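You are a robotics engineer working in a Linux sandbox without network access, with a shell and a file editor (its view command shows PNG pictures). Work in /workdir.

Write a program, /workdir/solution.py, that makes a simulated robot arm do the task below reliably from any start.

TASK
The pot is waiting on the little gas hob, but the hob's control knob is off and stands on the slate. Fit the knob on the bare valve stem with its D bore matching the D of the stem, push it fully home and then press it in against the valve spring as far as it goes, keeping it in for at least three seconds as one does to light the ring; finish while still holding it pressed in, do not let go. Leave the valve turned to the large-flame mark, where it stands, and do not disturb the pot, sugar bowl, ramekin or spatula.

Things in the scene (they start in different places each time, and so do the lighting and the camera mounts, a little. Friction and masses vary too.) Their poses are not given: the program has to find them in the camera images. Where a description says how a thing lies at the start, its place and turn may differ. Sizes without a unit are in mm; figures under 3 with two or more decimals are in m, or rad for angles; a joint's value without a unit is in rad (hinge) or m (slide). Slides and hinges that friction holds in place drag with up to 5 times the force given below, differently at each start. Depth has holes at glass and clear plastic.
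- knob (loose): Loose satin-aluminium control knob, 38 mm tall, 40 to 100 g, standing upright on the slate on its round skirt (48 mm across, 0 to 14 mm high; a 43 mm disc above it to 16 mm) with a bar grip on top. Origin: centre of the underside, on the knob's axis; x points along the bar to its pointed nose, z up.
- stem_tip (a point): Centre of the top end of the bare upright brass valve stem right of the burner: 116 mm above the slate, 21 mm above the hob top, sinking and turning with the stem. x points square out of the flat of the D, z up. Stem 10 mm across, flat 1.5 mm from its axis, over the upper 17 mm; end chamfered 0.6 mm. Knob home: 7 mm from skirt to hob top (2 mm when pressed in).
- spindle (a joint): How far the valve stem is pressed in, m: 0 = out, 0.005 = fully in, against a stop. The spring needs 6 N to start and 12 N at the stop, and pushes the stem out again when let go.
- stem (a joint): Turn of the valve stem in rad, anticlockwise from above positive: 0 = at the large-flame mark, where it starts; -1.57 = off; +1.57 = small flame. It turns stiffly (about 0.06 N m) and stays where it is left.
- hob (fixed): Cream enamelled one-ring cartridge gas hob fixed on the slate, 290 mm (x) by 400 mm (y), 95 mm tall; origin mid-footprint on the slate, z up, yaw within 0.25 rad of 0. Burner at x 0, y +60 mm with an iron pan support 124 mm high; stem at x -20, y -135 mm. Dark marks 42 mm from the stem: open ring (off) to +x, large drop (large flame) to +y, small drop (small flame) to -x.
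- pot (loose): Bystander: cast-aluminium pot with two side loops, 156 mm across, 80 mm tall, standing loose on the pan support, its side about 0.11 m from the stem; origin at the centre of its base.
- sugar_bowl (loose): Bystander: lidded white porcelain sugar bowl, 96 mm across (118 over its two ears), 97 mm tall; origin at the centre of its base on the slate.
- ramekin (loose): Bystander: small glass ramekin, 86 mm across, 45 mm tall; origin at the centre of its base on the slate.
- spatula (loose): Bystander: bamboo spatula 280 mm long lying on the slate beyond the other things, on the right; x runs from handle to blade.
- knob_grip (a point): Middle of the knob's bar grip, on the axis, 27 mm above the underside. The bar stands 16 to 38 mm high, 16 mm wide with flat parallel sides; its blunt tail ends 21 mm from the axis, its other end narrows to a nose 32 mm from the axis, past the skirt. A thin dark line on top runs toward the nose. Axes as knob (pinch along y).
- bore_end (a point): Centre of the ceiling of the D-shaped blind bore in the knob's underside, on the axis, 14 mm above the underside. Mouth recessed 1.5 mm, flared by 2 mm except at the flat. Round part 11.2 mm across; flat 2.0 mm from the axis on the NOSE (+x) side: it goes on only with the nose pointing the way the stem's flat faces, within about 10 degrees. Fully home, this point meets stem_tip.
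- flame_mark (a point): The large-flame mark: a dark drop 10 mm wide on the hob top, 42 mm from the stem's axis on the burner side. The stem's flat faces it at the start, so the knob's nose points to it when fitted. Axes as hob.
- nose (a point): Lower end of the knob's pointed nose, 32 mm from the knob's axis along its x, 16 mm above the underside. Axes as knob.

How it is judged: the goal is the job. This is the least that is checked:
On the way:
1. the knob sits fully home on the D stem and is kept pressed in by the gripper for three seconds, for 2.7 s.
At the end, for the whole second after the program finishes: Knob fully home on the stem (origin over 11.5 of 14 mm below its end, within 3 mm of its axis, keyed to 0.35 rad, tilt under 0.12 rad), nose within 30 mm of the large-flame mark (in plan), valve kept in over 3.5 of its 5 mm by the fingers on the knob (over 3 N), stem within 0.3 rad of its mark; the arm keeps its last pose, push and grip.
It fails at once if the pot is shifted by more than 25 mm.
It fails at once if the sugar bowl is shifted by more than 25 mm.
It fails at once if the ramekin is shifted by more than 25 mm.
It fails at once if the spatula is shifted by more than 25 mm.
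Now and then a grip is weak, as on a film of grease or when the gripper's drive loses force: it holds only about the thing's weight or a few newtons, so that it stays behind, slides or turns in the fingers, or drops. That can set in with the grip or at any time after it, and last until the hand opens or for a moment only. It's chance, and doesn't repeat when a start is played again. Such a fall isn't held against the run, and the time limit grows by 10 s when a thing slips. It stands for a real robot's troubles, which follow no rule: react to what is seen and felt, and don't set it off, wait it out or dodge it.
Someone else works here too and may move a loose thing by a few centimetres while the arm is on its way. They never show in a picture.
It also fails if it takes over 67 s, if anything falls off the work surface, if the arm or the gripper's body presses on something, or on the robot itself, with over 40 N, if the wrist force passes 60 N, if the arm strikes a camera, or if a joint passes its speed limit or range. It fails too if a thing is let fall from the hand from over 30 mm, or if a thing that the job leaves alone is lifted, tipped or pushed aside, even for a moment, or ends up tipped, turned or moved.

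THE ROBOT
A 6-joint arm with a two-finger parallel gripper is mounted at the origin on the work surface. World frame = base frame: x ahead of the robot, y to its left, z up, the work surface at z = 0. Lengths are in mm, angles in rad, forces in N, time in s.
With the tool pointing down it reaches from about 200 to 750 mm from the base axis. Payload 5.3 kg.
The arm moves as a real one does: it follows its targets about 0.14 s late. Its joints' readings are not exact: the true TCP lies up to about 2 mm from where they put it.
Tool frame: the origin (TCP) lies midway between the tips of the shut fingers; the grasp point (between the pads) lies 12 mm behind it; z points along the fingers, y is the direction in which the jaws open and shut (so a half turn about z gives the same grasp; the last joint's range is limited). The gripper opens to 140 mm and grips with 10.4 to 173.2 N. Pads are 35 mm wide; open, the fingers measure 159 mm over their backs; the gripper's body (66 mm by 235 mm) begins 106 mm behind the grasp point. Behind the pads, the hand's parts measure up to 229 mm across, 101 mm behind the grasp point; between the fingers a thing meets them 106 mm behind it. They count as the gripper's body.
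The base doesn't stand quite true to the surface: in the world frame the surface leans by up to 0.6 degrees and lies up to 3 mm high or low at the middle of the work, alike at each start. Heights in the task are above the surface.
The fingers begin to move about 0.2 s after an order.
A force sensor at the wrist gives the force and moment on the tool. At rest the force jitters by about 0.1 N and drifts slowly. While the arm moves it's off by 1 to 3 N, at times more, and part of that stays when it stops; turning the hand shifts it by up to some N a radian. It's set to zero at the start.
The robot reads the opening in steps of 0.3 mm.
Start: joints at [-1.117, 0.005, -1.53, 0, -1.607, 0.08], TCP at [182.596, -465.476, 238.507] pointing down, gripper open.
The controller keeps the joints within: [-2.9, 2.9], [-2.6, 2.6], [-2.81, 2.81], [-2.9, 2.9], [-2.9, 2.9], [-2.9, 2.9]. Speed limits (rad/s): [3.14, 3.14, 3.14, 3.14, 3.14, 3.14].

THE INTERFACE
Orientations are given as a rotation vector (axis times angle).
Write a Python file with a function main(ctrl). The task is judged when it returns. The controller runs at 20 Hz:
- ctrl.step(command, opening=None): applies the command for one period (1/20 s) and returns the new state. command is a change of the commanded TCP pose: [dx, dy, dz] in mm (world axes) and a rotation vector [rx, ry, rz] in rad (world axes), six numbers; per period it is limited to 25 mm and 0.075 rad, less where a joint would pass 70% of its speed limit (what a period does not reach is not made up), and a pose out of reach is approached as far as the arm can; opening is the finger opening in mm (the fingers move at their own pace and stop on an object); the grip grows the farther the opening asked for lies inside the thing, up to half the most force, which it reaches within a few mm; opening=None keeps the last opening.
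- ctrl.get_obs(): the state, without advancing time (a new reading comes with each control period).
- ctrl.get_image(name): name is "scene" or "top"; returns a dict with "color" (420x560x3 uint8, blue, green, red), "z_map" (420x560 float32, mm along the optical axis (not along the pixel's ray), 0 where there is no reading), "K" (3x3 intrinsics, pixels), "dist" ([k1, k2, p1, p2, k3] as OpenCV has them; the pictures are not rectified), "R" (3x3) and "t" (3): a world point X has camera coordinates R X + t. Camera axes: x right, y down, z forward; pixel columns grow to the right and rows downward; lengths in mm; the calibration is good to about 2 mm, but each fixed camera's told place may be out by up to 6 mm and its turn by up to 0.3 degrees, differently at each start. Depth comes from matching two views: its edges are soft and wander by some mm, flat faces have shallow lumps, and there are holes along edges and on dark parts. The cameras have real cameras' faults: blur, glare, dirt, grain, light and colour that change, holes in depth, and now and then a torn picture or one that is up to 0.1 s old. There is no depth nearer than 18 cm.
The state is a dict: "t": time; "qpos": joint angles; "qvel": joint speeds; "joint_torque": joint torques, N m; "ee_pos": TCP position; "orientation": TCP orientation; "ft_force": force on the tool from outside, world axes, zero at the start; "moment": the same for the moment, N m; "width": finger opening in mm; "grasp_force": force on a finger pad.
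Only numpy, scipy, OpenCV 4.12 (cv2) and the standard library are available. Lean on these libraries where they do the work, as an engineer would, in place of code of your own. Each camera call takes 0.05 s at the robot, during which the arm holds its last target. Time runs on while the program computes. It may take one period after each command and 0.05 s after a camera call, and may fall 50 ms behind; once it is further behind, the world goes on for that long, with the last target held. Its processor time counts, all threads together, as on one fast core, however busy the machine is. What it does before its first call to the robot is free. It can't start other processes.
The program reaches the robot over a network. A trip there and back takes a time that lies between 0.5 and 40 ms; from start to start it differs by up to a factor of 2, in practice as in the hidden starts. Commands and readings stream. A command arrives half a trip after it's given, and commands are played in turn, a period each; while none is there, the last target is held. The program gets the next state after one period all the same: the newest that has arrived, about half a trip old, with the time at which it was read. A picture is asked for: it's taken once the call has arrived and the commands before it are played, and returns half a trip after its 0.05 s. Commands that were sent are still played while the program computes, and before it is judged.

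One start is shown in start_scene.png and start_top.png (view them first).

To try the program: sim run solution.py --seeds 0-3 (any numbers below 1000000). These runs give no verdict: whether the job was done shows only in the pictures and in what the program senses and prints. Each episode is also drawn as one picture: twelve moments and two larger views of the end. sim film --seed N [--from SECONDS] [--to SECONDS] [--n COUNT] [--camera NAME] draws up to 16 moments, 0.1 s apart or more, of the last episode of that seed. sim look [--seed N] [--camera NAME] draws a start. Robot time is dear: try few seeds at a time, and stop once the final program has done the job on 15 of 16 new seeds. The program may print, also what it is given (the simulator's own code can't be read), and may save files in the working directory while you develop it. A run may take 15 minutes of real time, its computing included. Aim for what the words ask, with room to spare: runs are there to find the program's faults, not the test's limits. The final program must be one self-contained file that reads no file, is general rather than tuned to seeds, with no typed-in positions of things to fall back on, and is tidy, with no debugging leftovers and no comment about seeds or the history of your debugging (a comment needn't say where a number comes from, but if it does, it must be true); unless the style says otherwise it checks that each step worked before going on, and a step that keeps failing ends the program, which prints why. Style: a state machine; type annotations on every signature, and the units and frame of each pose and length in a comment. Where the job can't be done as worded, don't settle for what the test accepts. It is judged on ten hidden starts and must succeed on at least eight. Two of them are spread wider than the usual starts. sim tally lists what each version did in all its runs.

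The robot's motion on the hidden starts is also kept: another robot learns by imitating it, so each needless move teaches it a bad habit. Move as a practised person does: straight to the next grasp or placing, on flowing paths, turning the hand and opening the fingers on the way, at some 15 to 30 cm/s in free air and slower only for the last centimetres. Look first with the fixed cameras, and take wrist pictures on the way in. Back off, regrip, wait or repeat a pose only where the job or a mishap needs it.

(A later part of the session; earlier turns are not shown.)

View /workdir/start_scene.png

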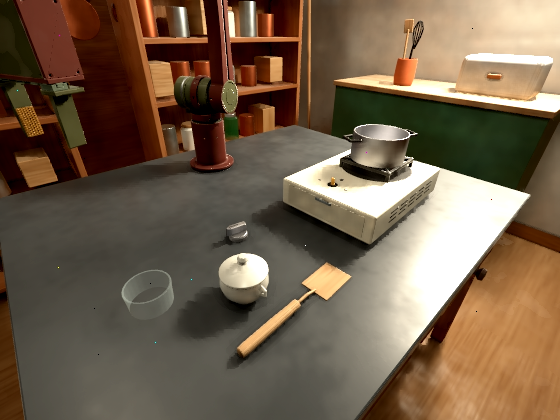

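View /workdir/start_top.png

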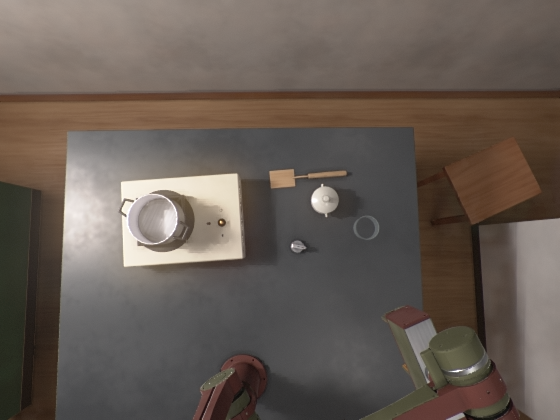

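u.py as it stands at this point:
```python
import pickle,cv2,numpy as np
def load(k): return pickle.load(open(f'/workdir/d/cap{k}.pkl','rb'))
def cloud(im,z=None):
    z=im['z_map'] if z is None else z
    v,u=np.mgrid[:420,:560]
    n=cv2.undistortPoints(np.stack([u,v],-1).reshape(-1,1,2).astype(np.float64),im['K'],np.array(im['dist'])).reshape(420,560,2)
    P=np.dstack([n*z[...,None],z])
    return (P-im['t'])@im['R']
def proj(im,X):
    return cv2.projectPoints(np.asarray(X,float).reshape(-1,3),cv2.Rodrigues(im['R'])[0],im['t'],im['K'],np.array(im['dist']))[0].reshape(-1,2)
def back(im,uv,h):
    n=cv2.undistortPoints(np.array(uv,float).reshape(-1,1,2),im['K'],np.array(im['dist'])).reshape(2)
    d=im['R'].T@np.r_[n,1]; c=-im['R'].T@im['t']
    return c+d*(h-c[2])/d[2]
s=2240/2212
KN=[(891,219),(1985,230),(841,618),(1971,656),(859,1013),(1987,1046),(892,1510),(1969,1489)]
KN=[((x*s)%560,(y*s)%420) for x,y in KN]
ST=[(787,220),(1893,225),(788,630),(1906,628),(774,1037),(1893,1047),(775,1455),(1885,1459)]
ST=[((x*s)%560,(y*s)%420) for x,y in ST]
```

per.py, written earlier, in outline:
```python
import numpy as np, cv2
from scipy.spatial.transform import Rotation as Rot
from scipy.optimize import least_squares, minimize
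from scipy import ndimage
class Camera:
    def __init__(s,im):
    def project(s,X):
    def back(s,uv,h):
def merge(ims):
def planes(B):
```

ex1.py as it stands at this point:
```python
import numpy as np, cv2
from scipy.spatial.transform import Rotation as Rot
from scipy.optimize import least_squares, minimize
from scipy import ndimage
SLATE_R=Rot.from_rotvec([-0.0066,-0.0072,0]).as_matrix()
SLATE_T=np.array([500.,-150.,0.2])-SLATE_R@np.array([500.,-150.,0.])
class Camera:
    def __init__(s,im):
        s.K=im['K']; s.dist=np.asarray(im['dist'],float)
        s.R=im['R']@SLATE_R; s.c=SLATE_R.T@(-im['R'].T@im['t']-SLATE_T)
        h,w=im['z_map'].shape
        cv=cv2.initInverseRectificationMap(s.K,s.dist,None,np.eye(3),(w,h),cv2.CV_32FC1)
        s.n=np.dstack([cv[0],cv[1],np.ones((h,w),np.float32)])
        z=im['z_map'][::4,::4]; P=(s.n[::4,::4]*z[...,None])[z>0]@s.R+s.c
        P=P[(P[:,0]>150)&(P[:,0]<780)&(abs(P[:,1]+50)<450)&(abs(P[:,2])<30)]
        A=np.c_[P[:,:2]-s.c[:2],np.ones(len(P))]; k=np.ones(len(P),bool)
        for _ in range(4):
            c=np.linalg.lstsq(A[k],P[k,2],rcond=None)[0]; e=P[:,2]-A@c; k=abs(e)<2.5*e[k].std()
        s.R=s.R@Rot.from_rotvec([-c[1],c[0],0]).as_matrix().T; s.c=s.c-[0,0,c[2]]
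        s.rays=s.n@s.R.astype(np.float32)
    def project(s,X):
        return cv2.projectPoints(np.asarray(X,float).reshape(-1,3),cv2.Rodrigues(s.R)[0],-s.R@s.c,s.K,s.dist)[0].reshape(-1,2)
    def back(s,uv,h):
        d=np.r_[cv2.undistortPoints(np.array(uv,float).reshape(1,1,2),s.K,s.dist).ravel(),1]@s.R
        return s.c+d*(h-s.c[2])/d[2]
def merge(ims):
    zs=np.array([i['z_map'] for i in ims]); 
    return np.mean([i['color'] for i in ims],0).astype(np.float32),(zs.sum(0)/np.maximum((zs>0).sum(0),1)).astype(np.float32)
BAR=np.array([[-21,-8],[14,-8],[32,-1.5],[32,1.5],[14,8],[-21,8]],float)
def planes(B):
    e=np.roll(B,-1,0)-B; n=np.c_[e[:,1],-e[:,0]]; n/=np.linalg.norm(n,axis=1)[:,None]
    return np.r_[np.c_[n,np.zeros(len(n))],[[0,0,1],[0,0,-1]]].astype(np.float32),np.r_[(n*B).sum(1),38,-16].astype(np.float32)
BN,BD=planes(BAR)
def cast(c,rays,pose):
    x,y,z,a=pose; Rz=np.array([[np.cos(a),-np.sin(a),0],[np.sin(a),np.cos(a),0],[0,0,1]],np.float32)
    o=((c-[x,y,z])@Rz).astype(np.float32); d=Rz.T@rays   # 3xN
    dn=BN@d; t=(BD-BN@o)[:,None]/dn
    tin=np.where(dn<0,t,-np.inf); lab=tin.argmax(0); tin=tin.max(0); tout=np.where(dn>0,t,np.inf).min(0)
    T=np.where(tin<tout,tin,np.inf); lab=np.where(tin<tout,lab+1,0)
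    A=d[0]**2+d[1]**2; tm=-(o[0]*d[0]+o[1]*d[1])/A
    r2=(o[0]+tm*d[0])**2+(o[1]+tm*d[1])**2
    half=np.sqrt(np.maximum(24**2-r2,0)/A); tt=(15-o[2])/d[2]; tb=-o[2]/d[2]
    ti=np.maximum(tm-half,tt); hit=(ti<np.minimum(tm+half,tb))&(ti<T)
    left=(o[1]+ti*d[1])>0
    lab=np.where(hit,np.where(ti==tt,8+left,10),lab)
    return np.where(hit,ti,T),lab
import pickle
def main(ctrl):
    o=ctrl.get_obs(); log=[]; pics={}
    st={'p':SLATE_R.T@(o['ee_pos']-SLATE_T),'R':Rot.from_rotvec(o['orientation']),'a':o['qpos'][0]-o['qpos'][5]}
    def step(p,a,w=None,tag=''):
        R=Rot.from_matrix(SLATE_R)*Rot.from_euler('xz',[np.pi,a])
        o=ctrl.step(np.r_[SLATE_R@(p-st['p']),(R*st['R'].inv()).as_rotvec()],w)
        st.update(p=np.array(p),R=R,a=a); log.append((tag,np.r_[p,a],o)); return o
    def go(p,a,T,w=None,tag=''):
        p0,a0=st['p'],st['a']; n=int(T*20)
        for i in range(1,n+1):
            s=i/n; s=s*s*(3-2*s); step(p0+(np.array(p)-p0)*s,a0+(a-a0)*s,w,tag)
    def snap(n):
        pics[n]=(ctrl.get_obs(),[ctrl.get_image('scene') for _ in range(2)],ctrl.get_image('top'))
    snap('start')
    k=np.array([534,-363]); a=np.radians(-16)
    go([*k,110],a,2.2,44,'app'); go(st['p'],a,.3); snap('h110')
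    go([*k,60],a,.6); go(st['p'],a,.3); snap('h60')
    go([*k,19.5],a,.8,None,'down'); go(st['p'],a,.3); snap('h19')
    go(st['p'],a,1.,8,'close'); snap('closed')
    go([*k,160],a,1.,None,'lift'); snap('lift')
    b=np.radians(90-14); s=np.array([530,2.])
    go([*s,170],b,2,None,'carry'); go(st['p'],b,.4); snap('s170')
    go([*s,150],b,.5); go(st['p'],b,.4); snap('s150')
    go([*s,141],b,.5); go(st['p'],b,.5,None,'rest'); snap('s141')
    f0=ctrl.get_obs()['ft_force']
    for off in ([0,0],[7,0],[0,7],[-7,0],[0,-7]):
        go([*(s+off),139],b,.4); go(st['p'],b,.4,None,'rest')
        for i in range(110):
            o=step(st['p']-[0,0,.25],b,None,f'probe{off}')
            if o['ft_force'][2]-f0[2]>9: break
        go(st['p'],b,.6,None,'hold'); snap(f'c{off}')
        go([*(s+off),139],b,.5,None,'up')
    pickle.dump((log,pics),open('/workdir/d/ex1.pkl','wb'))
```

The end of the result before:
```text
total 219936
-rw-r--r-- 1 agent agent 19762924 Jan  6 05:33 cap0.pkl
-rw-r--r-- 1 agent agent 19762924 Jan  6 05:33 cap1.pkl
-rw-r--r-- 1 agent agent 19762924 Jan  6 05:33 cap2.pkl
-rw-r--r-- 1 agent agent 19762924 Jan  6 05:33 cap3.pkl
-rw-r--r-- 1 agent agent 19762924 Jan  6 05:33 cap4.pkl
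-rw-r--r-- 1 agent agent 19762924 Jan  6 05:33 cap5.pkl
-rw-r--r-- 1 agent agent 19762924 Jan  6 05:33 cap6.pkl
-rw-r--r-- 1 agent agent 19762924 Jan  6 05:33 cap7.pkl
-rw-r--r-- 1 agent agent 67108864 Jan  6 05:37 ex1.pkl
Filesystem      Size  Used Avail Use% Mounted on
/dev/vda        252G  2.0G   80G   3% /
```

```bash
cd /workdir; sed -i "s#pickle.dump((log,pics),open('/workdir/d/ex1.pkl','wb'))#pickle.dump(log,open('/workdir/d/ex1.pkl','wb')); [pickle.dump(v,open(f'/workdir/d/ex1_{k}.pkl','wb')) for k,v in pics.items()]#" ex1.py; sim run ex1.py --seeds 0; cat > v.py <<'E'
from u import *
from per import *
np.set_printoptions(precision=2,suppress=True,linewidth=200)
log=pickle.load(open('d/ex1.pkl','rb'))
for i,(tag,c,o) in enumerate(log):
    if tag in('down','close','lift') and i%2==0 or i%4==0 and tag not in('app','carry','up'):
        print(f"{o['t']:.2f}",tag,c[:3],SLATE_R.T@(o['ee_pos']-SLATE_T)-c[:3],o['ft_force'],o['moment']*1000,round(o['width'],1),round(o['grasp_force'],1))
rows=[]
for n in ['h110','h60','h19','closed','lift','s170','s150','s141','c[0, 0]','c[7, 0]','c[0, 7]','c[-7, 0]']:
    o,sc,tp=pickle.load(open(f'd/ex1_{n}.pkl','rb')); r=[]
    X=o['ee_pos']-[0,0,25]
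    for im in (sc[0],tp):
        u,v=np.round(proj(im,X)[0]).astype(int); w=28; sl=np.s_[v-w:v+w,u-w:u+w]
        z=im['z_map'][sl]; z0=(im['R']@X+im['t'])[2]
        a=cv2.applyColorMap(np.clip((z-z0+60)*2,0,255).astype(np.uint8),cv2.COLORMAP_TURBO); a[z==0]=0
        r+=[im['color'][sl],a][:2 if im is sc[0] else 1]
    rows.append(cv2.resize(np.hstack(r),None,fx=6,fy=6,interpolation=cv2.INTER_NEAREST))
cv2.imwrite('a.png',np.hstack([np.vstack(rows[:6]),np.vstack(rows[6:])]))
E
python3 v.py
```

View /workdir/a.png

```text
seed 0: ran (36.62 s)
  peaks (forces smoothed over 0.04 s; joint_speed as a share of its limit): {'wrist_N': 10.26, 'joint_speed': 0.23}
seed 0 drawn, picture: /workdir/pics/film_10_0.png
1 run
2.50  [ 534. -363.  110.] [-3.86  0.1   1.72] [ 0.2   0.31 -0.66] [ 55.42 -70.42  13.24] 44.1 0.0
2.70  [ 534. -363.  110.] [-0.21  0.    0.38] [-0.41  0.12 -0.29] [12.02 21.78  4.95] 44.1 0.0
3.17  [ 534.   -363.    102.19] [ 0.18 -0.52  8.38] [-0.89  0.08 -0.34] [40.68 73.81  2.45] 44.1 0.0
3.38  [ 534.   -363.     78.81] [ 3.36 -2.5  24.1 ] [-0.57 -0.72  0.91] [ 3.07 20.7   5.74] 44.1 0.0
3.58  [ 534.   -363.     60.98] [ 1.13 -1.1  16.68] [-0.24 -0.42 -0.68] [23.7  38.26 -1.1 ] 44.1 0.0
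3.77  [ 534. -363.   60.] [-0.02 -0.37  1.97] [-0.45 -0.21 -0.74] [25.97 32.64  2.43] 44.1 0.0
4.25 down [ 534.   -363.     59.55] [ 0.05 -0.41  0.93] [-0.71 -0.43  0.2 ] [-26.45  58.03   2.18] 44.1 0.0
4.35 down [ 534.   -363.     56.26] [ 0.16 -0.08  4.13] [-0.3  -0.2   0.06] [12.87 12.76  2.5 ] 44.1 0.0
4.45 down [ 534.   -363.     50.61] [ 0.51 -0.17  8.68] [-0.1   0.12  0.37] [12.95 14.71 -0.49] 44.1 0.0
4.55 down [ 534.   -363.     43.53] [ 0.52 -0.15 11.8 ] [-0.01  0.48  0.17] [20.95 29.49  6.58] 44.1 0.0
4.65 down [ 534.   -363.     35.97] [ 0.39 -0.05 13.26] [-0.11 -0.07  0.11] [10.98 40.15  4.34] 44.1 0.0
4.75 down [ 534.   -363.     28.89] [ 0.27  0.04 13.09] [-0.71 -0.66  0.5 ] [16.22 33.64 -0.01] 44.1 0.0
4.85 down [ 534.   -363.     23.24] [ 0.18  0.1  11.33] [-0.31 -0.53 -0.38] [16.56 32.96  4.44] 44.1 0.0
4.95 down [ 534.   -363.     19.95] [0.14 0.15 7.95] [-0.22  0.07 -0.34] [16.1  30.13  8.85] 44.1 0.0
5.05  [ 534.  -363.    19.5] [0.12 0.17 3.49] [-0.44 -0.23 -0.62] [11.63 34.06 -2.07] 44.1 0.0
5.25  [ 534.  -363.    19.5] [0.29 0.09 0.61] [-0.57 -0.4   0.06] [11.59 33.41 -0.31] 44.1 0.0
5.62 close [ 534.  -363.    19.5] [0.35 0.06 0.54] [-0.53  0.03  0.12] [13.36 32.06  4.12] 44.1 0.0
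5.72 close [ 534.  -363.    19.5] [0.34 0.07 0.52] [-0.47 -0.11  0.17] [17.58 30.96  2.76] 44.1 0.0
5.83 close [ 534.  -363.    19.5] [0.33 0.06 0.51] [-0.49 -0.12 -0.04] [21.51 46.02 -2.74] 43.5 0.0
5.92 close [ 534.  -363.    19.5] [0.33 0.06 0.51] [-0.43 -0.06  0.06] [22.61 39.2  -7.05] 23.2 0.0
6.03 close [ 534.  -363.    19.5] [0.33 0.06 0.52] [-0.47 -0.09  0.59] [ 0.43 45.34  3.7 ] 15.6 86.6
6.12 close [ 534.  -363.    19.5] [0.31 0.06 0.51] [-0.53 -0.1   0.54] [-11.06  40.28   7.69] 15.6 86.6
6.22 close [ 534.  -363.    19.5] [0.33 0.07 0.51] [-0.59 -0.13  0.39] [-1.72 44.39 10.44] 15.6 86.6
6.33 close [ 534.  -363.    19.5] [0.35 0.06 0.53] [-0.53 -0.22  0.53] [-3.84 46.77  2.28] 15.6 86.6
6.42 close [ 534.  -363.    19.5] [0.32 0.06 0.51] [-0.57 -0.12  0.36] [-0.82 45.3   2.31] 15.6 86.6
6.53 close [ 534.  -363.    19.5] [0.33 0.06 0.53] [-0.58 -0.1   0.39] [ 0.19 44.76  2.53] 15.6 86.6
6.90 lift [ 534.   -363.     20.52] [ 0.33  0.06 -0.49] [-0.62 -0.2   0.59] [-7.63 45.52  2.77] 15.6 86.6
7.00 lift [ 534.   -363.     28.04] [ 0.32  0.05 -8.01] [-0.54  0.04  0.52] [-4.09 46.18  4.08] 15.6 86.6
7.10 lift [ 534.   -363.     41.45] [  0.31   0.07 -21.44] [ 1.39 -1.17 -0.06] [-164.75 -230.17    4.31] 15.6 86.6
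7.20 lift [ 534.   -363.     59.09] [ -2.98   2.01 -35.31] [-1.56  0.4  -3.62] [ 68.91 116.34  -0.03] 15.6 86.6
7.30 lift [ 534.   -363.     79.25] [ -2.68   1.79 -40.31] [-0.67 -0.02 -2.46] [ 2.99 23.24  1.9 ] 15.6 86.6
7.40 lift [ 534.   -363.    100.25] [ -1.17   0.83 -41.08] [-0.51  0.29  0.18] [-11.52  -6.52   3.34] 15.6 86.6
7.50 lift [ 534.   -363.    120.41] [ -0.64   0.48 -40.53] [-0.69  0.18 -0.66] [ 9.87 15.36  7.68] 15.6 86.6
7.60 lift [ 534.   -363.    138.05] [ -0.38   0.26 -37.42] [-0.46  0.24 -1.1 ] [ 8.64 13.36 -4.16] 15.6 86.6
7.70 lift [ 534.   -363.    151.46] [ -0.18   0.08 -31.35] [-0.61  0.43 -0.78] [15.12 27.3   3.45] 15.6 86.6
7.80 lift [ 534.   -363.    158.98] [ -0.06  -0.02 -22.29] [-0.11  0.48  0.07] [ 3.36 15.8   4.11] 15.6 86.6
10.28  [530.   2. 170.] [-0.97 -2.37  1.89] [-0.88 -0.5  -0.62] [58.62 32.44 17.55] 15.6 86.6
10.47  [530.   2. 170.] [-0.28 -0.73  1.25] [-0.36 -0.82 -0.55] [-6.85 28.13 11.01] 15.6 86.6
10.95  [530.     2.   165.68] [ 0.1  -0.27  5.14] [-0.37 -0.89 -0.24] [-14.39  43.59   5.5 ] 15.6 86.6
11.15  [530.     2.   154.32] [ 0.36 -0.24 11.47] [-0.84 -0.73 -0.59] [-12.64  45.44  10.89] 15.6 86.6
11.35  [530.   2. 150.] [ 0.44 -0.15  6.46] [-0.75 -0.88 -0.81] [-2.95 51.75  7.28] 15.6 86.6
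11.55  [530.   2. 150.] [ 0.17 -0.12  1.65] [-0.4  -0.65 -0.69] [-3.42 36.33  7.34] 15.6 86.6
12.03  [530.     2.   149.75] [ 0.12 -0.13  0.76] [-0.39 -0.79 -0.64] [-11.21  29.18   7.62] 15.6 86.6
12.22  [530.    2.  145.5] [ 0.16 -0.12  4.25] [-0.41 -0.68 -0.25] [-3.62 23.93  4.22] 15.6 86.6
12.43  [530.     2.   141.25] [ 0.01 -0.09  3.94] [-0.69 -0.41 -0.7 ] [-5.45 38.25 13.38] 15.6 86.6
12.62 rest [530.   2. 141.] [-0.06 -0.08  0.71] [-0.42 -0.67 -0.72] [-9.51 32.79 10.37] 15.6 86.6
12.82 rest [530.   2. 141.] [ 0.06 -0.06  0.45] [-0.34 -0.63 -0.54] [-7.24 37.45 10.22] 15.6 86.6
13.30  [530.     2.   140.91] [ 0.05 -0.06  0.5 ] [-0.39 -0.76 -0.68] [-7.66 36.55  9.19] 15.6 86.6
13.50  [530.     2.   139.63] [-0.18 -0.09  1.56] [-0.45 -0.59 -0.49] [-3.94 24.52 12.44] 15.6 86.6
13.70 rest [530.   2. 139.] [ 0.2  -0.04  1.25] [-0.39 -0.79 -0.65] [-6.34 40.87  6.18] 15.6 86.6
13.90 rest [530.   2. 139.] [ 0.16 -0.03  0.79] [ 0.15 -0.88 -0.18] [ -6.33 -58.81   1.6 ] 15.6 86.6
14.10 probe[0, 0] [530.     2.   138.75] [ 0.03 -0.04  0.54] [-0.57 -0.64 -0.4 ] [ 1.46 36.21  7.  ] 15.6 86.6
14.30 probe[0, 0] [530.     2.   137.75] [ 0.07 -0.03  1.25] [-0.27 -0.55 -0.81] [-4.55 16.37 12.67] 15.6 86.6
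14.50 probe[0, 0] [530.     2.   136.75] [ 0.04 -0.04  1.31] [-0.42 -0.64 -0.46] [-11.01  35.65  11.43] 15.6 86.6
14.70 probe[0, 0] [530.     2.   135.75] [ 0.11 -0.03  1.58] [-0.61 -0.82 -0.32] [-10.05  49.31   5.44] 15.6 86.6
14.90 probe[0, 0] [530.     2.   134.75] [ 0.   -0.02  1.15] [-0.58 -0.9  -0.63] [-15.8  29.5   6.4] 15.6 86.6
15.10 probe[0, 0] [530.     2.   133.75] [ 0.04 -0.02  1.24] [-0.45 -0.56 -0.32] [-12.58  35.55   7.84] 15.6 86.6
15.30 probe[0, 0] [530.     2.   132.75] [ 0.06 -0.01  1.33] [-0.51 -0.82 -0.48] [-11.25  38.55  12.19] 15.6 86.6
15.50 probe[0, 0] [530.     2.   131.75] [ 0.13 -0.01  1.85] [-1.86 -0.91  5.21] [-20.36 467.51  15.84] 15.6 86.6
15.70 probe[0, 0] [530.     2.   130.75] [0.16 0.01 2.06] [-2.12 -0.81  6.03] [-40.53 549.65   3.66] 15.6 86.6
15.90 probe[0, 0] [530.     2.   129.75] [0.24 0.   2.38] [-2.22 -0.8   6.7 ] [-57.18 603.29   5.08] 15.6 86.6
16.10 probe[0, 0] [530.     2.   128.75] [0.34 0.03 2.5 ] [-1.95 -0.74  7.85] [-56.22 592.92   4.57] 15.6 86.6
16.30 hold [530.   2. 128.] [0.37 0.03 2.16] [-2.42 -1.05  8.96] [-82.48 665.03   4.51] 15.6 86.6
16.50 hold [530.   2. 128.] [0.37 0.04 1.65] [-2.66 -0.89  9.52] [-93.26 706.07  -1.24] 15.6 86.6
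16.70 hold [530.   2. 128.] [0.37 0.03 1.63] [-2.7  -0.94  9.62] [-97.12 716.93  -0.2 ] 15.6 86.6
17.77  [532.21   2.   139.  ] [-1.95  0.01 -5.77] [-0.47 -0.36  5.14] [29.08 23.37  9.72] 15.6 86.6
17.98  [536.7   2.  139. ] [-4.41 -0.05 -3.02] [-0.95 -0.38 -0.4 ] [-12.93  58.68  15.14] 15.6 86.6
18.18 rest [537.   2. 139.] [-0.47 -0.3  -0.52] [-0.28 -0.82 -0.88] [-11.27  10.07   1.89] 15.6 86.6
18.38 rest [537.   2. 139.] [ 0.1  -0.32  0.2 ] [-0.54 -0.73 -0.62] [-9.42 39.47  6.14] 15.6 86.6
18.57 probe[7, 0] [537.     2.   138.25] [ 0.1  -0.33  1.11] [-0.63 -0.82 -0.62] [-11.72  34.3    7.86] 15.6 86.6
18.77 probe[7, 0] [537.     2.   137.25] [ 0.05 -0.32  1.89] [-0.6  -0.83 -0.71] [-12.73  38.02  13.8 ] 15.6 86.6
18.98 probe[7, 0] [537.     2.   136.25] [-0.   -0.32  2.65] [-0.62 -0.91 -0.8 ] [-11.36  34.65   8.72] 15.6 86.6
19.18 probe[7, 0] [537.     2.   135.25] [-0.01 -0.33  3.43] [-1.98 -0.79 -0.41] [-20.93 225.28   5.69] 15.6 86.6
19.38 probe[7, 0] [537.     2.   134.25] [ 0.5  -0.26  2.68] [-0.74 -0.87 -0.97] [-8.84 44.05  5.28] 15.6 86.6
19.57 probe[7, 0] [537.     2.   133.25] [ 0.1  -0.28  1.64] [-0.26 -0.7  -0.63] [-3.71 33.77  4.49] 15.6 86.6
19.77 probe[7, 0] [537.     2.   132.25] [ 0.07 -0.28  1.66] [-1.69 -0.52  5.19] [ 11.92 435.57  -0.39] 15.6 86.6
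19.98 probe[7, 0] [537.     2.   131.25] [ 0.08 -0.28  1.87] [-2.06 -0.8   5.91] [-21.15 557.67   1.79] 15.6 86.6
20.18 probe[7, 0] [537.     2.   130.25] [ 0.08 -0.27  2.15] [-2.28 -0.77  6.95] [-48.78 664.57  -4.47] 15.6 86.6
20.38 probe[7, 0] [537.     2.   129.25] [ 0.14 -0.27  2.46] [-2.5  -0.94  7.56] [-82.25 720.13   3.4 ] 15.6 86.6
20.57 probe[7, 0] [537.     2.   128.25] [ 0.25 -0.27  2.78] [-2.5  -0.94  8.31] [-98.31 763.91  -1.89] 15.6 86.6
20.77 hold [537.     2.   127.75] [ 0.27 -0.25  2.06] [-2.83 -1.06  9.69] [-127.21  790.29    3.31] 15.6 86.6
20.98 hold [537.     2.   127.75] [ 0.27 -0.26  1.74] [-2.84 -1.01 10.03] [-128.55  836.17   -1.65] 15.6 86.6
21.18 hold [537.     2.   127.75] [ 0.27 -0.25  1.74] [-2.98 -0.98 10.18] [-135.12  849.46   -5.18] 15.6 86.6
22.25  [533.5   5.5 139. ] [ 3.59 -3.78 -5.91] [ 0.91 -0.52  5.41] [  42.83 -347.85   11.27] 15.6 86.6
22.45  [530.   9. 139.] [ 5.33 -5.93 -4.46] [-0.33 -0.55 -0.85] [-22.56  19.76   6.07] 15.6 86.6
22.65 rest [530.   9. 139.] [ 1.23 -2.15 -1.77] [-0.84 -0.69 -0.51] [10.2  48.39  7.11] 15.6 86.6
22.85 rest [530.   9. 139.] [ 0.56 -0.88 -0.02] [-0.19 -0.5  -0.74] [-3.86 34.88  1.72] 15.6 86.6
23.05 probe[0, 7] [530.   9. 138.] [ 0.25 -0.52  1.3 ] [-0.54 -0.84 -0.37] [-7.96 29.93  5.41] 15.6 86.6
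23.25 probe[0, 7] [530.   9. 137.] [-0.54 -0.54  1.55] [-0.42 -0.7  -0.54] [-3.98 33.99  7.66] 15.6 86.6
23.45 probe[0, 7] [530.   9. 136.] [-1.35 -0.61  1.77] [-0.52 -0.69 -0.59] [-1.16 18.63 10.82] 15.6 86.6
23.65 probe[0, 7] [530.   9. 135.] [-1.79 -0.65  2.  ] [-0.66 -0.94 -0.97] [-8.41 34.95  7.18] 15.6 86.6
23.85 probe[0, 7] [530.   9. 134.] [-0.39 -0.51  2.26] [-0.32 -0.58 -0.54] [-6.31 31.89  1.5 ] 15.6 86.6
24.05 probe[0, 7] [530.   9. 133.] [ 0.07 -0.46  2.49] [-0.51 -0.55 -0.82] [-7.87 32.79  9.13] 15.6 86.6
24.25 probe[0, 7] [530.   9. 132.] [ 0.29 -0.42  2.73] [-0.21 -0.67 -0.53] [-11.07  33.13  11.03] 15.6 86.6
24.45 probe[0, 7] [530.   9. 131.] [ 0.42 -0.39  3.01] [-0.85 -0.78  1.52] [ -7.53 160.6    6.1 ] 15.6 86.6
24.65 probe[0, 7] [530.   9. 130.] [ 0.63 -0.4   2.92] [-1.59 -0.63  6.01] [-87.53 328.64  -5.33] 15.6 86.6
24.85 probe[0, 7] [530.   9. 129.] [ 0.63 -0.38  2.81] [-1.64 -0.74  7.25] [-114.98  400.86   -3.5 ] 15.6 86.6
25.05 probe[0, 7] [530.   9. 128.] [ 0.65 -0.37  2.94] [-1.82 -0.86  8.26] [-138.96  482.78   -9.01] 15.6 86.6
25.25 hold [530.    9.  127.5] [ 0.65 -0.37  2.58] [-2.01 -1.16  9.26] [-164.68  573.67   -8.71] 15.6 86.6
25.45 hold [530.    9.  127.5] [ 0.66 -0.37  2.28] [-2.28 -0.87  9.63] [-175.21  607.66  -14.37] 15.6 86.6
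25.65 hold [530.    9.  127.5] [ 0.66 -0.37  2.27] [-2.28 -0.9   9.67] [-176.36  612.81  -14.32] 15.6 86.6
26.73  [526.5   5.5 139. ] [ 3.73  3.06 -5.48] [ 0.64 -0.58  4.9 ] [ -18.83 -310.97   21.21] 15.6 86.6
26.93  [523.   2. 139.] [ 4.82  4.81 -3.39] [-0.55 -0.15 -0.65] [ 8.29 23.43  7.95] 15.6 86.6
27.12 rest [523.   2. 139.] [ 1.25  1.02 -0.85] [-0.38 -0.7  -0.8 ] [-22.31  42.82   8.64] 15.6 86.6
27.32 rest [523.   2. 139.] [ 0.54 -0.18  0.25] [-0.15 -0.41 -0.73] [-7.85 31.81  0.93] 15.6 86.6
27.52 probe[-7, 0] [523.   2. 138.] [ 0.21 -0.56  1.35] [-0.16 -0.49 -0.56] [-7.43 21.26 -0.37] 15.6 86.6
27.73 probe[-7, 0] [523.   2. 137.] [-0.59 -0.67  1.56] [-0.48 -0.54 -0.78] [-9.53 24.33  9.27] 15.6 86.6
27.93 probe[-7, 0] [523.   2. 136.] [-1.39 -0.74  1.82] [-0.41 -0.8  -0.62] [-6.37 25.21  8.45] 15.6 86.6
28.12 probe[-7, 0] [523.   2. 135.] [-1.65 -0.76  2.01] [-0.35 -0.33 -0.65] [ 5.62 37.53  5.86] 15.6 86.6
28.32 probe[-7, 0] [523.   2. 134.] [-0.38 -0.35  2.24] [-0.47 -0.56 -0.49] [ 3.16 29.63  8.58] 15.6 86.6
28.52 probe[-7, 0] [523.   2. 133.] [ 0.03 -0.02  2.43] [-0.46 -0.83 -0.6 ] [-9.76 29.01  4.65] 15.6 86.6
28.73 probe[-7, 0] [523.   2. 132.] [ 0.23 -0.    2.67] [-0.44 -0.58 -0.46] [-8.09 39.52  8.62] 15.6 86.6
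28.93 probe[-7, 0] [523.   2. 131.] [ 0.36 -0.    2.97] [-0.97 -0.63  2.07] [  6.61 203.76   3.88] 15.6 86.6
29.12 probe[-7, 0] [523.   2. 130.] [0.58 0.02 2.74] [-1.08 -0.79  6.16] [-39.53 278.35  -0.29] 15.6 86.6
29.32 probe[-7, 0] [523.   2. 129.] [0.59 0.03 2.7 ] [-1.49 -1.01  7.62] [-72.85 354.16   1.6 ] 15.6 86.6
29.52 probe[-7, 0] [523.   2. 128.] [0.6  0.04 2.83] [-2.06 -0.67  8.24] [-99.15 435.     1.58] 15.6 86.6
29.73 hold [523.     2.   127.75] [0.61 0.03 2.27] [-2.19 -0.9   9.21] [-114.67  506.74    1.06] 15.6 86.6
29.93 hold [523.     2.   127.75] [0.61 0.04 2.12] [-2.25 -0.92  9.42] [-122.62  540.31    3.93] 15.6 86.6
30.12 hold [523.     2.   127.75] [0.61 0.05 2.12] [-2.32 -0.84  9.49] [-124.79  540.72    2.66] 15.6 86.6
31.00  [523.3   1.7 139. ] [ 0.23  0.32 -6.47] [ 0.19 -0.54  6.64] [   5.24 -215.05    9.63] 15.6 86.6
31.20  [527.79  -2.79 139.  ] [-4.38  3.88 -4.22] [-1.11 -0.39 -0.53] [ 13.78 109.55  12.19] 15.6 86.6
31.40 rest [530.  -5. 139.] [-2.    1.8  -0.91] [-0.51 -1.02 -0.44] [-32.04  -2.7   13.35] 15.6 86.6
31.60 rest [530.  -5. 139.] [-0.01 -0.01  0.09] [-0.53 -0.81 -0.62] [-14.49  31.55   2.81] 15.6 86.6
31.80 probe[0, -7] [530.    -5.   138.75] [ 0.08 -0.06  0.6 ] [-0.53 -0.68 -0.58] [-1.24 40.95 10.28] 15.6 86.6
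32.00 probe[0, -7] [530.    -5.   137.75] [ 0.05 -0.07  1.51] [-0.48 -0.6  -0.64] [ 0.13 38.55 11.88] 15.6 86.6
32.20 probe[0, -7] [530.    -5.   136.75] [ 0.01 -0.07  2.27] [-0.47 -0.64 -0.59] [-5.83 35.32 13.08] 15.6 86.6
32.40 probe[0, -7] [530.    -5.   135.75] [-0.06 -0.07  3.03] [-0.53 -0.47 -0.57] [ 1.18 31.66  5.87] 15.6 86.6
32.60 probe[0, -7] [530.    -5.   134.75] [ 0.76 -0.01  3.23] [-0.4  -0.91 -0.34] [-10.82  14.18  10.88] 15.6 86.6
32.80 probe[0, -7] [530.    -5.   133.75] [ 0.28 -0.03  2.24] [-0.74 -0.75  0.25] [-10.49  70.51   7.83] 15.6 86.6
33.00 probe[0, -7] [530.    -5.   132.75] [-0.02 -0.04  1.34] [-0.64 -0.75 -0.24] [-2.8  43.11  7.31] 15.6 86.6
33.20 probe[0, -7] [530.    -5.   131.75] [ 0.08 -0.03  1.75] [-1.81 -0.69  5.62] [-10.45 496.09  10.79] 15.6 86.6
33.40 probe[0, -7] [530.    -5.   130.75] [ 0.09 -0.04  2.  ] [-2.21 -0.72  6.46] [-38.11 577.85  15.25] 15.6 86.6
33.60 probe[0, -7] [530.    -5.   129.75] [ 0.15 -0.03  2.3 ] [-2.23 -0.94  7.1 ] [-50.22 633.04  20.96] 15.6 86.6
33.80 probe[0, -7] [530.    -5.   128.75] [ 0.23 -0.02  2.61] [-2.33 -0.92  8.06] [-33.57 678.83  11.65] 15.6 86.6
34.00 hold [530.    -5.   128.25] [ 0.29 -0.    2.05] [-2.45 -1.16  9.39] [-61.92 683.77  19.59] 15.6 86.6
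34.20 hold [530.    -5.   128.25] [ 0.3  -0.01  1.67] [-2.69 -1.01  9.63] [-72.89 728.46  16.69] 15.6 86.6
34.40 hold [530.    -5.   128.25] [0.3  0.01 1.65] [-2.67 -1.02  9.65] [-61.91 730.39  14.64] 15.6 86.6
```

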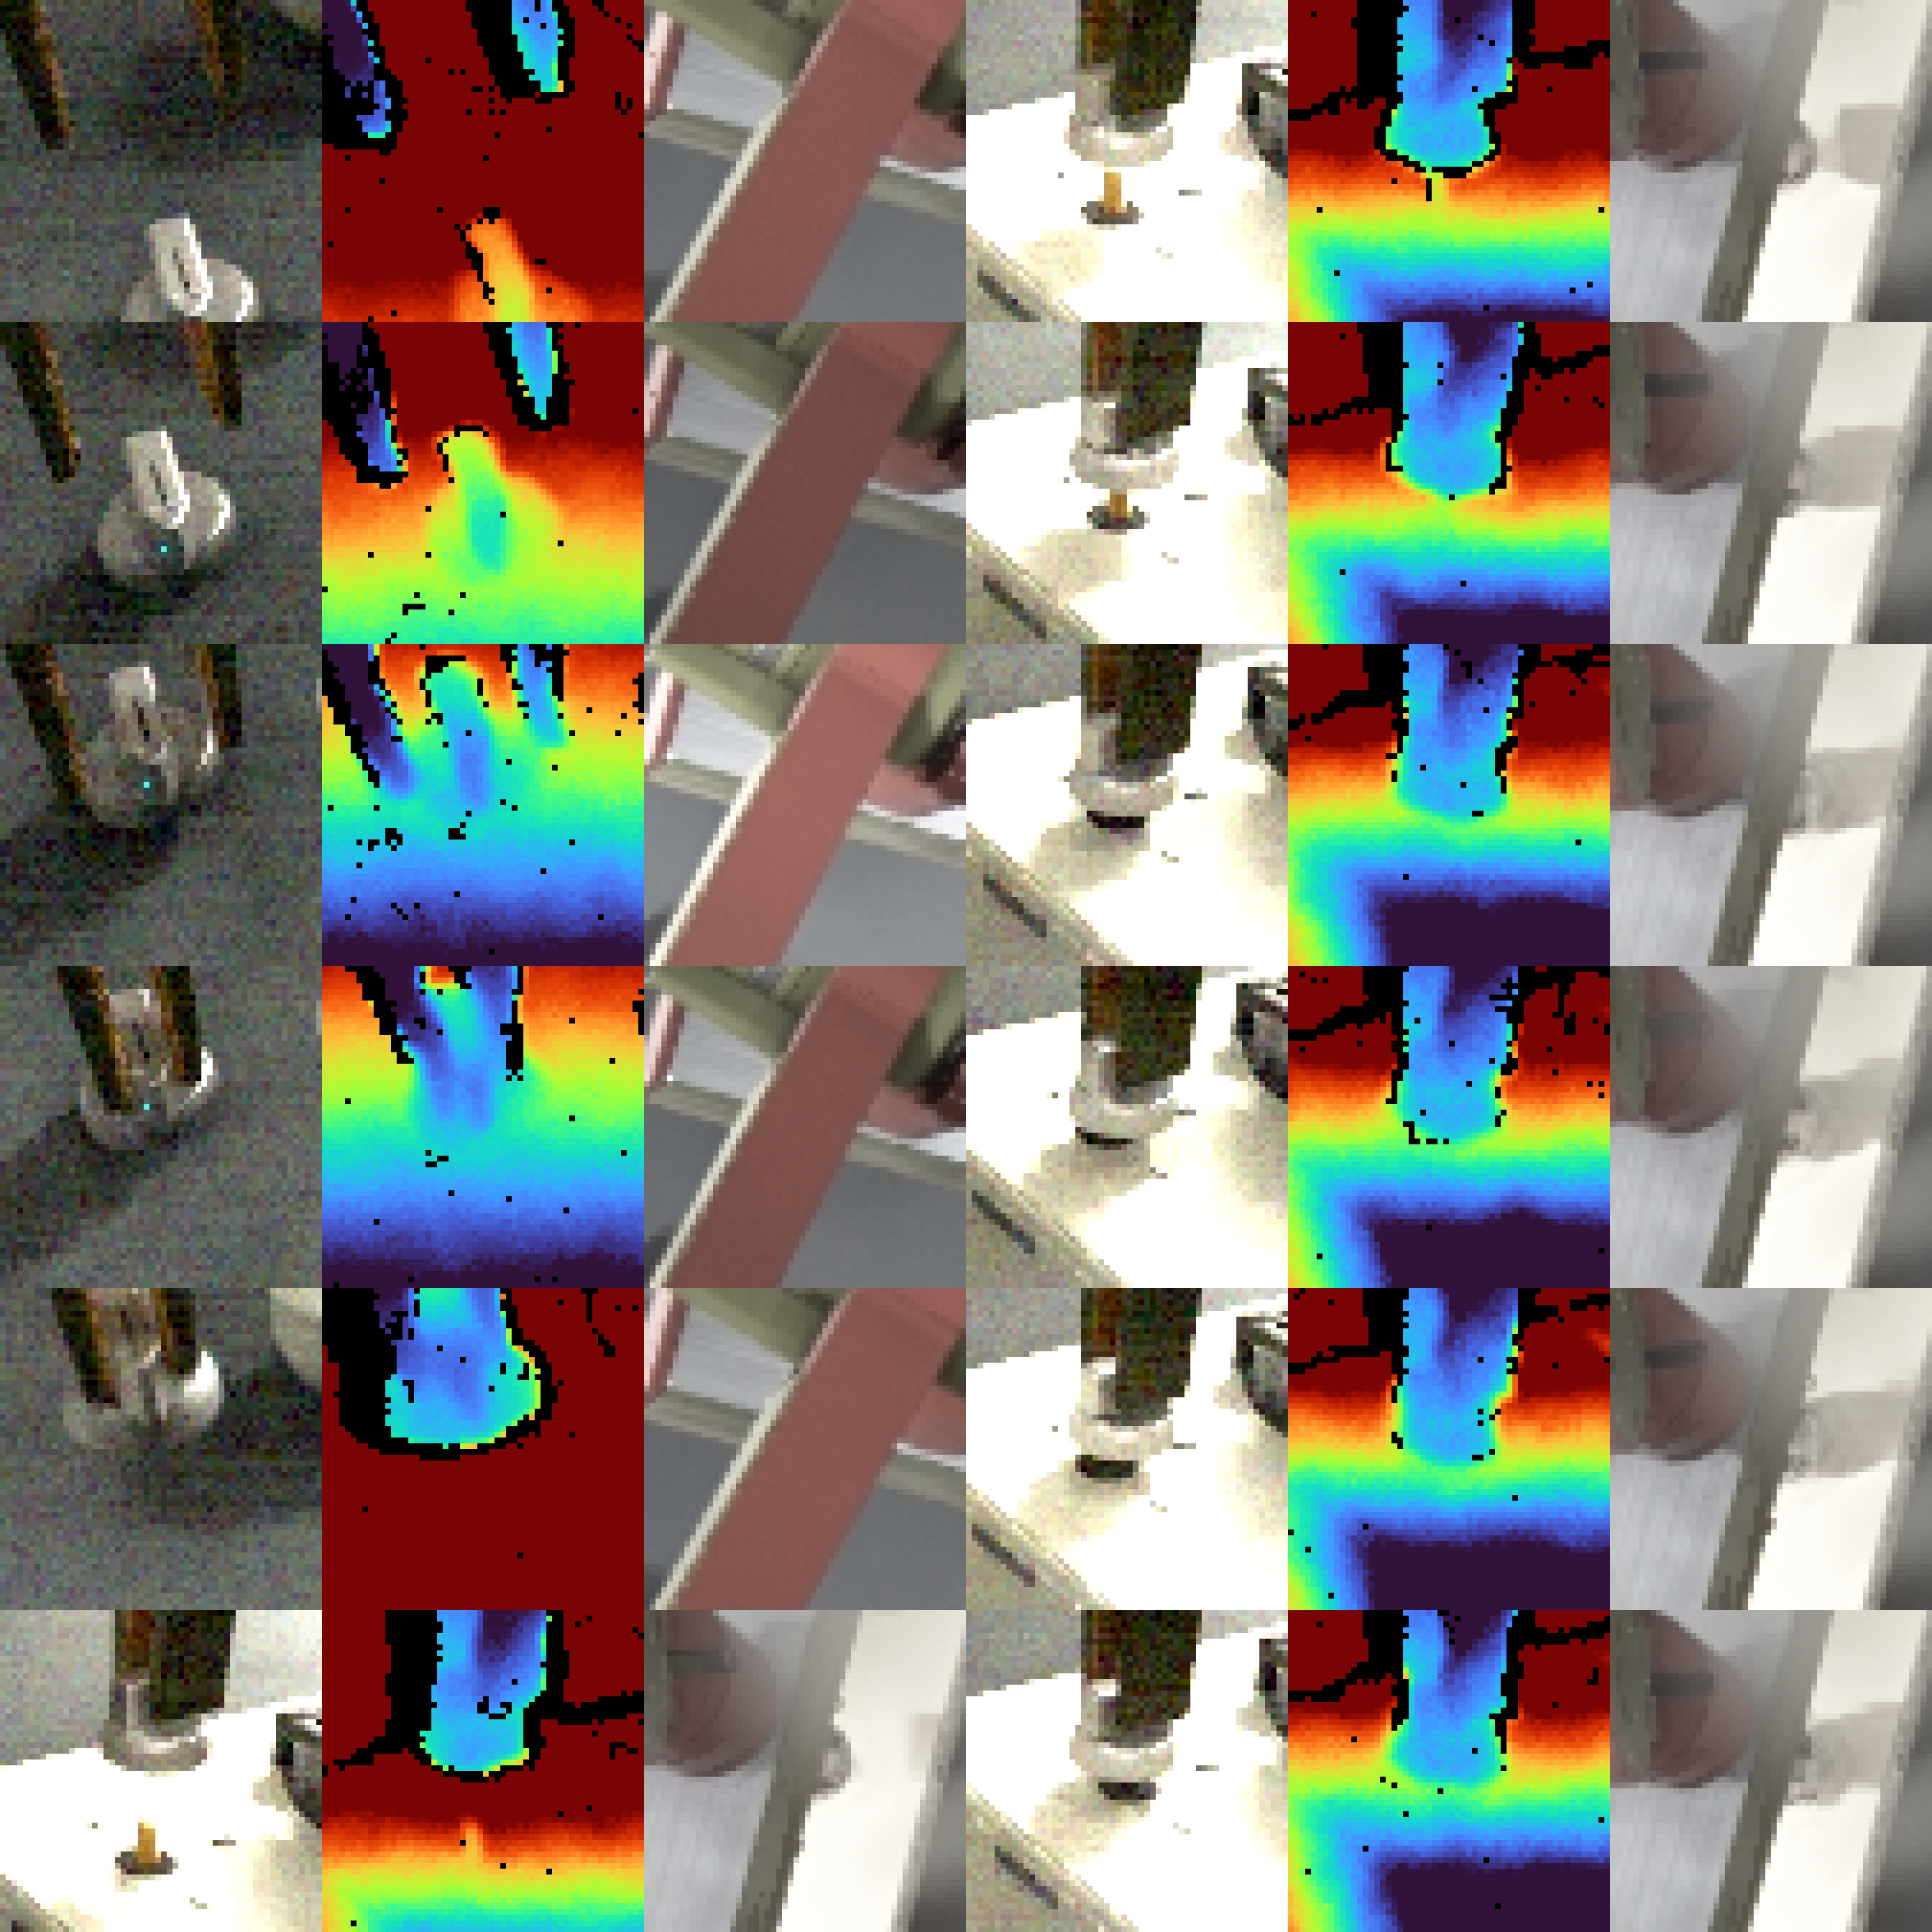

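```bash
cd /workdir; cat > v.py <<'E'
from u import *
from per import *
import per
np.set_printoptions(precision=2,suppress=True,linewidth=200)
Y0=[-17,167,-90,92,102,50,-134,-34]
def mk(x1,w,xt,xn=32):
    B=np.array([[-21,-8],[x1,-8],[xn,-w],[xn,w],[x1,8],[-21,8]],float)
    N,D=planes(B); n=np.array([22,0,xn-xt]); n=n/np.linalg.norm(n); N[2]=n; D[2]=n@[xn,0,16]
    return N,D
data=[]
for k in range(8):
    d=load(k)
    for n in ('top','scene'):
        cam=Camera(d[n][0]); col,z=merge(d[n][:6])
        if n=='top': X=cam.back(KN[k],20)
        u,v=np.round(cam.project(X)[0]).astype(int); w=14 if n=='top' else 22
        sl=np.s_[v-w:v+w,u-w:u+w]
        data.append((n,cam.c,cv2.resize(cam.rays[sl],None,fx=3,fy=3).reshape(-1,3).T.copy(),col[sl].mean(2),w,np.r_[X[:2],np.radians(Y0[k])]))
        if n=='scene':
            cv2.imwrite(f'/tmp/k{k}.png',cv2.resize(col[sl],(480,480),interpolation=cv2.INTER_CUBIC).clip(0,255).astype(np.uint8))
cv2.imwrite('a.png',np.vstack([np.hstack([cv2.imread(f'/tmp/k{k}.png') for k in range(j,j+4)]) for j in (0,4)]))
E
python3 v.py
```

View /workdir/a.png

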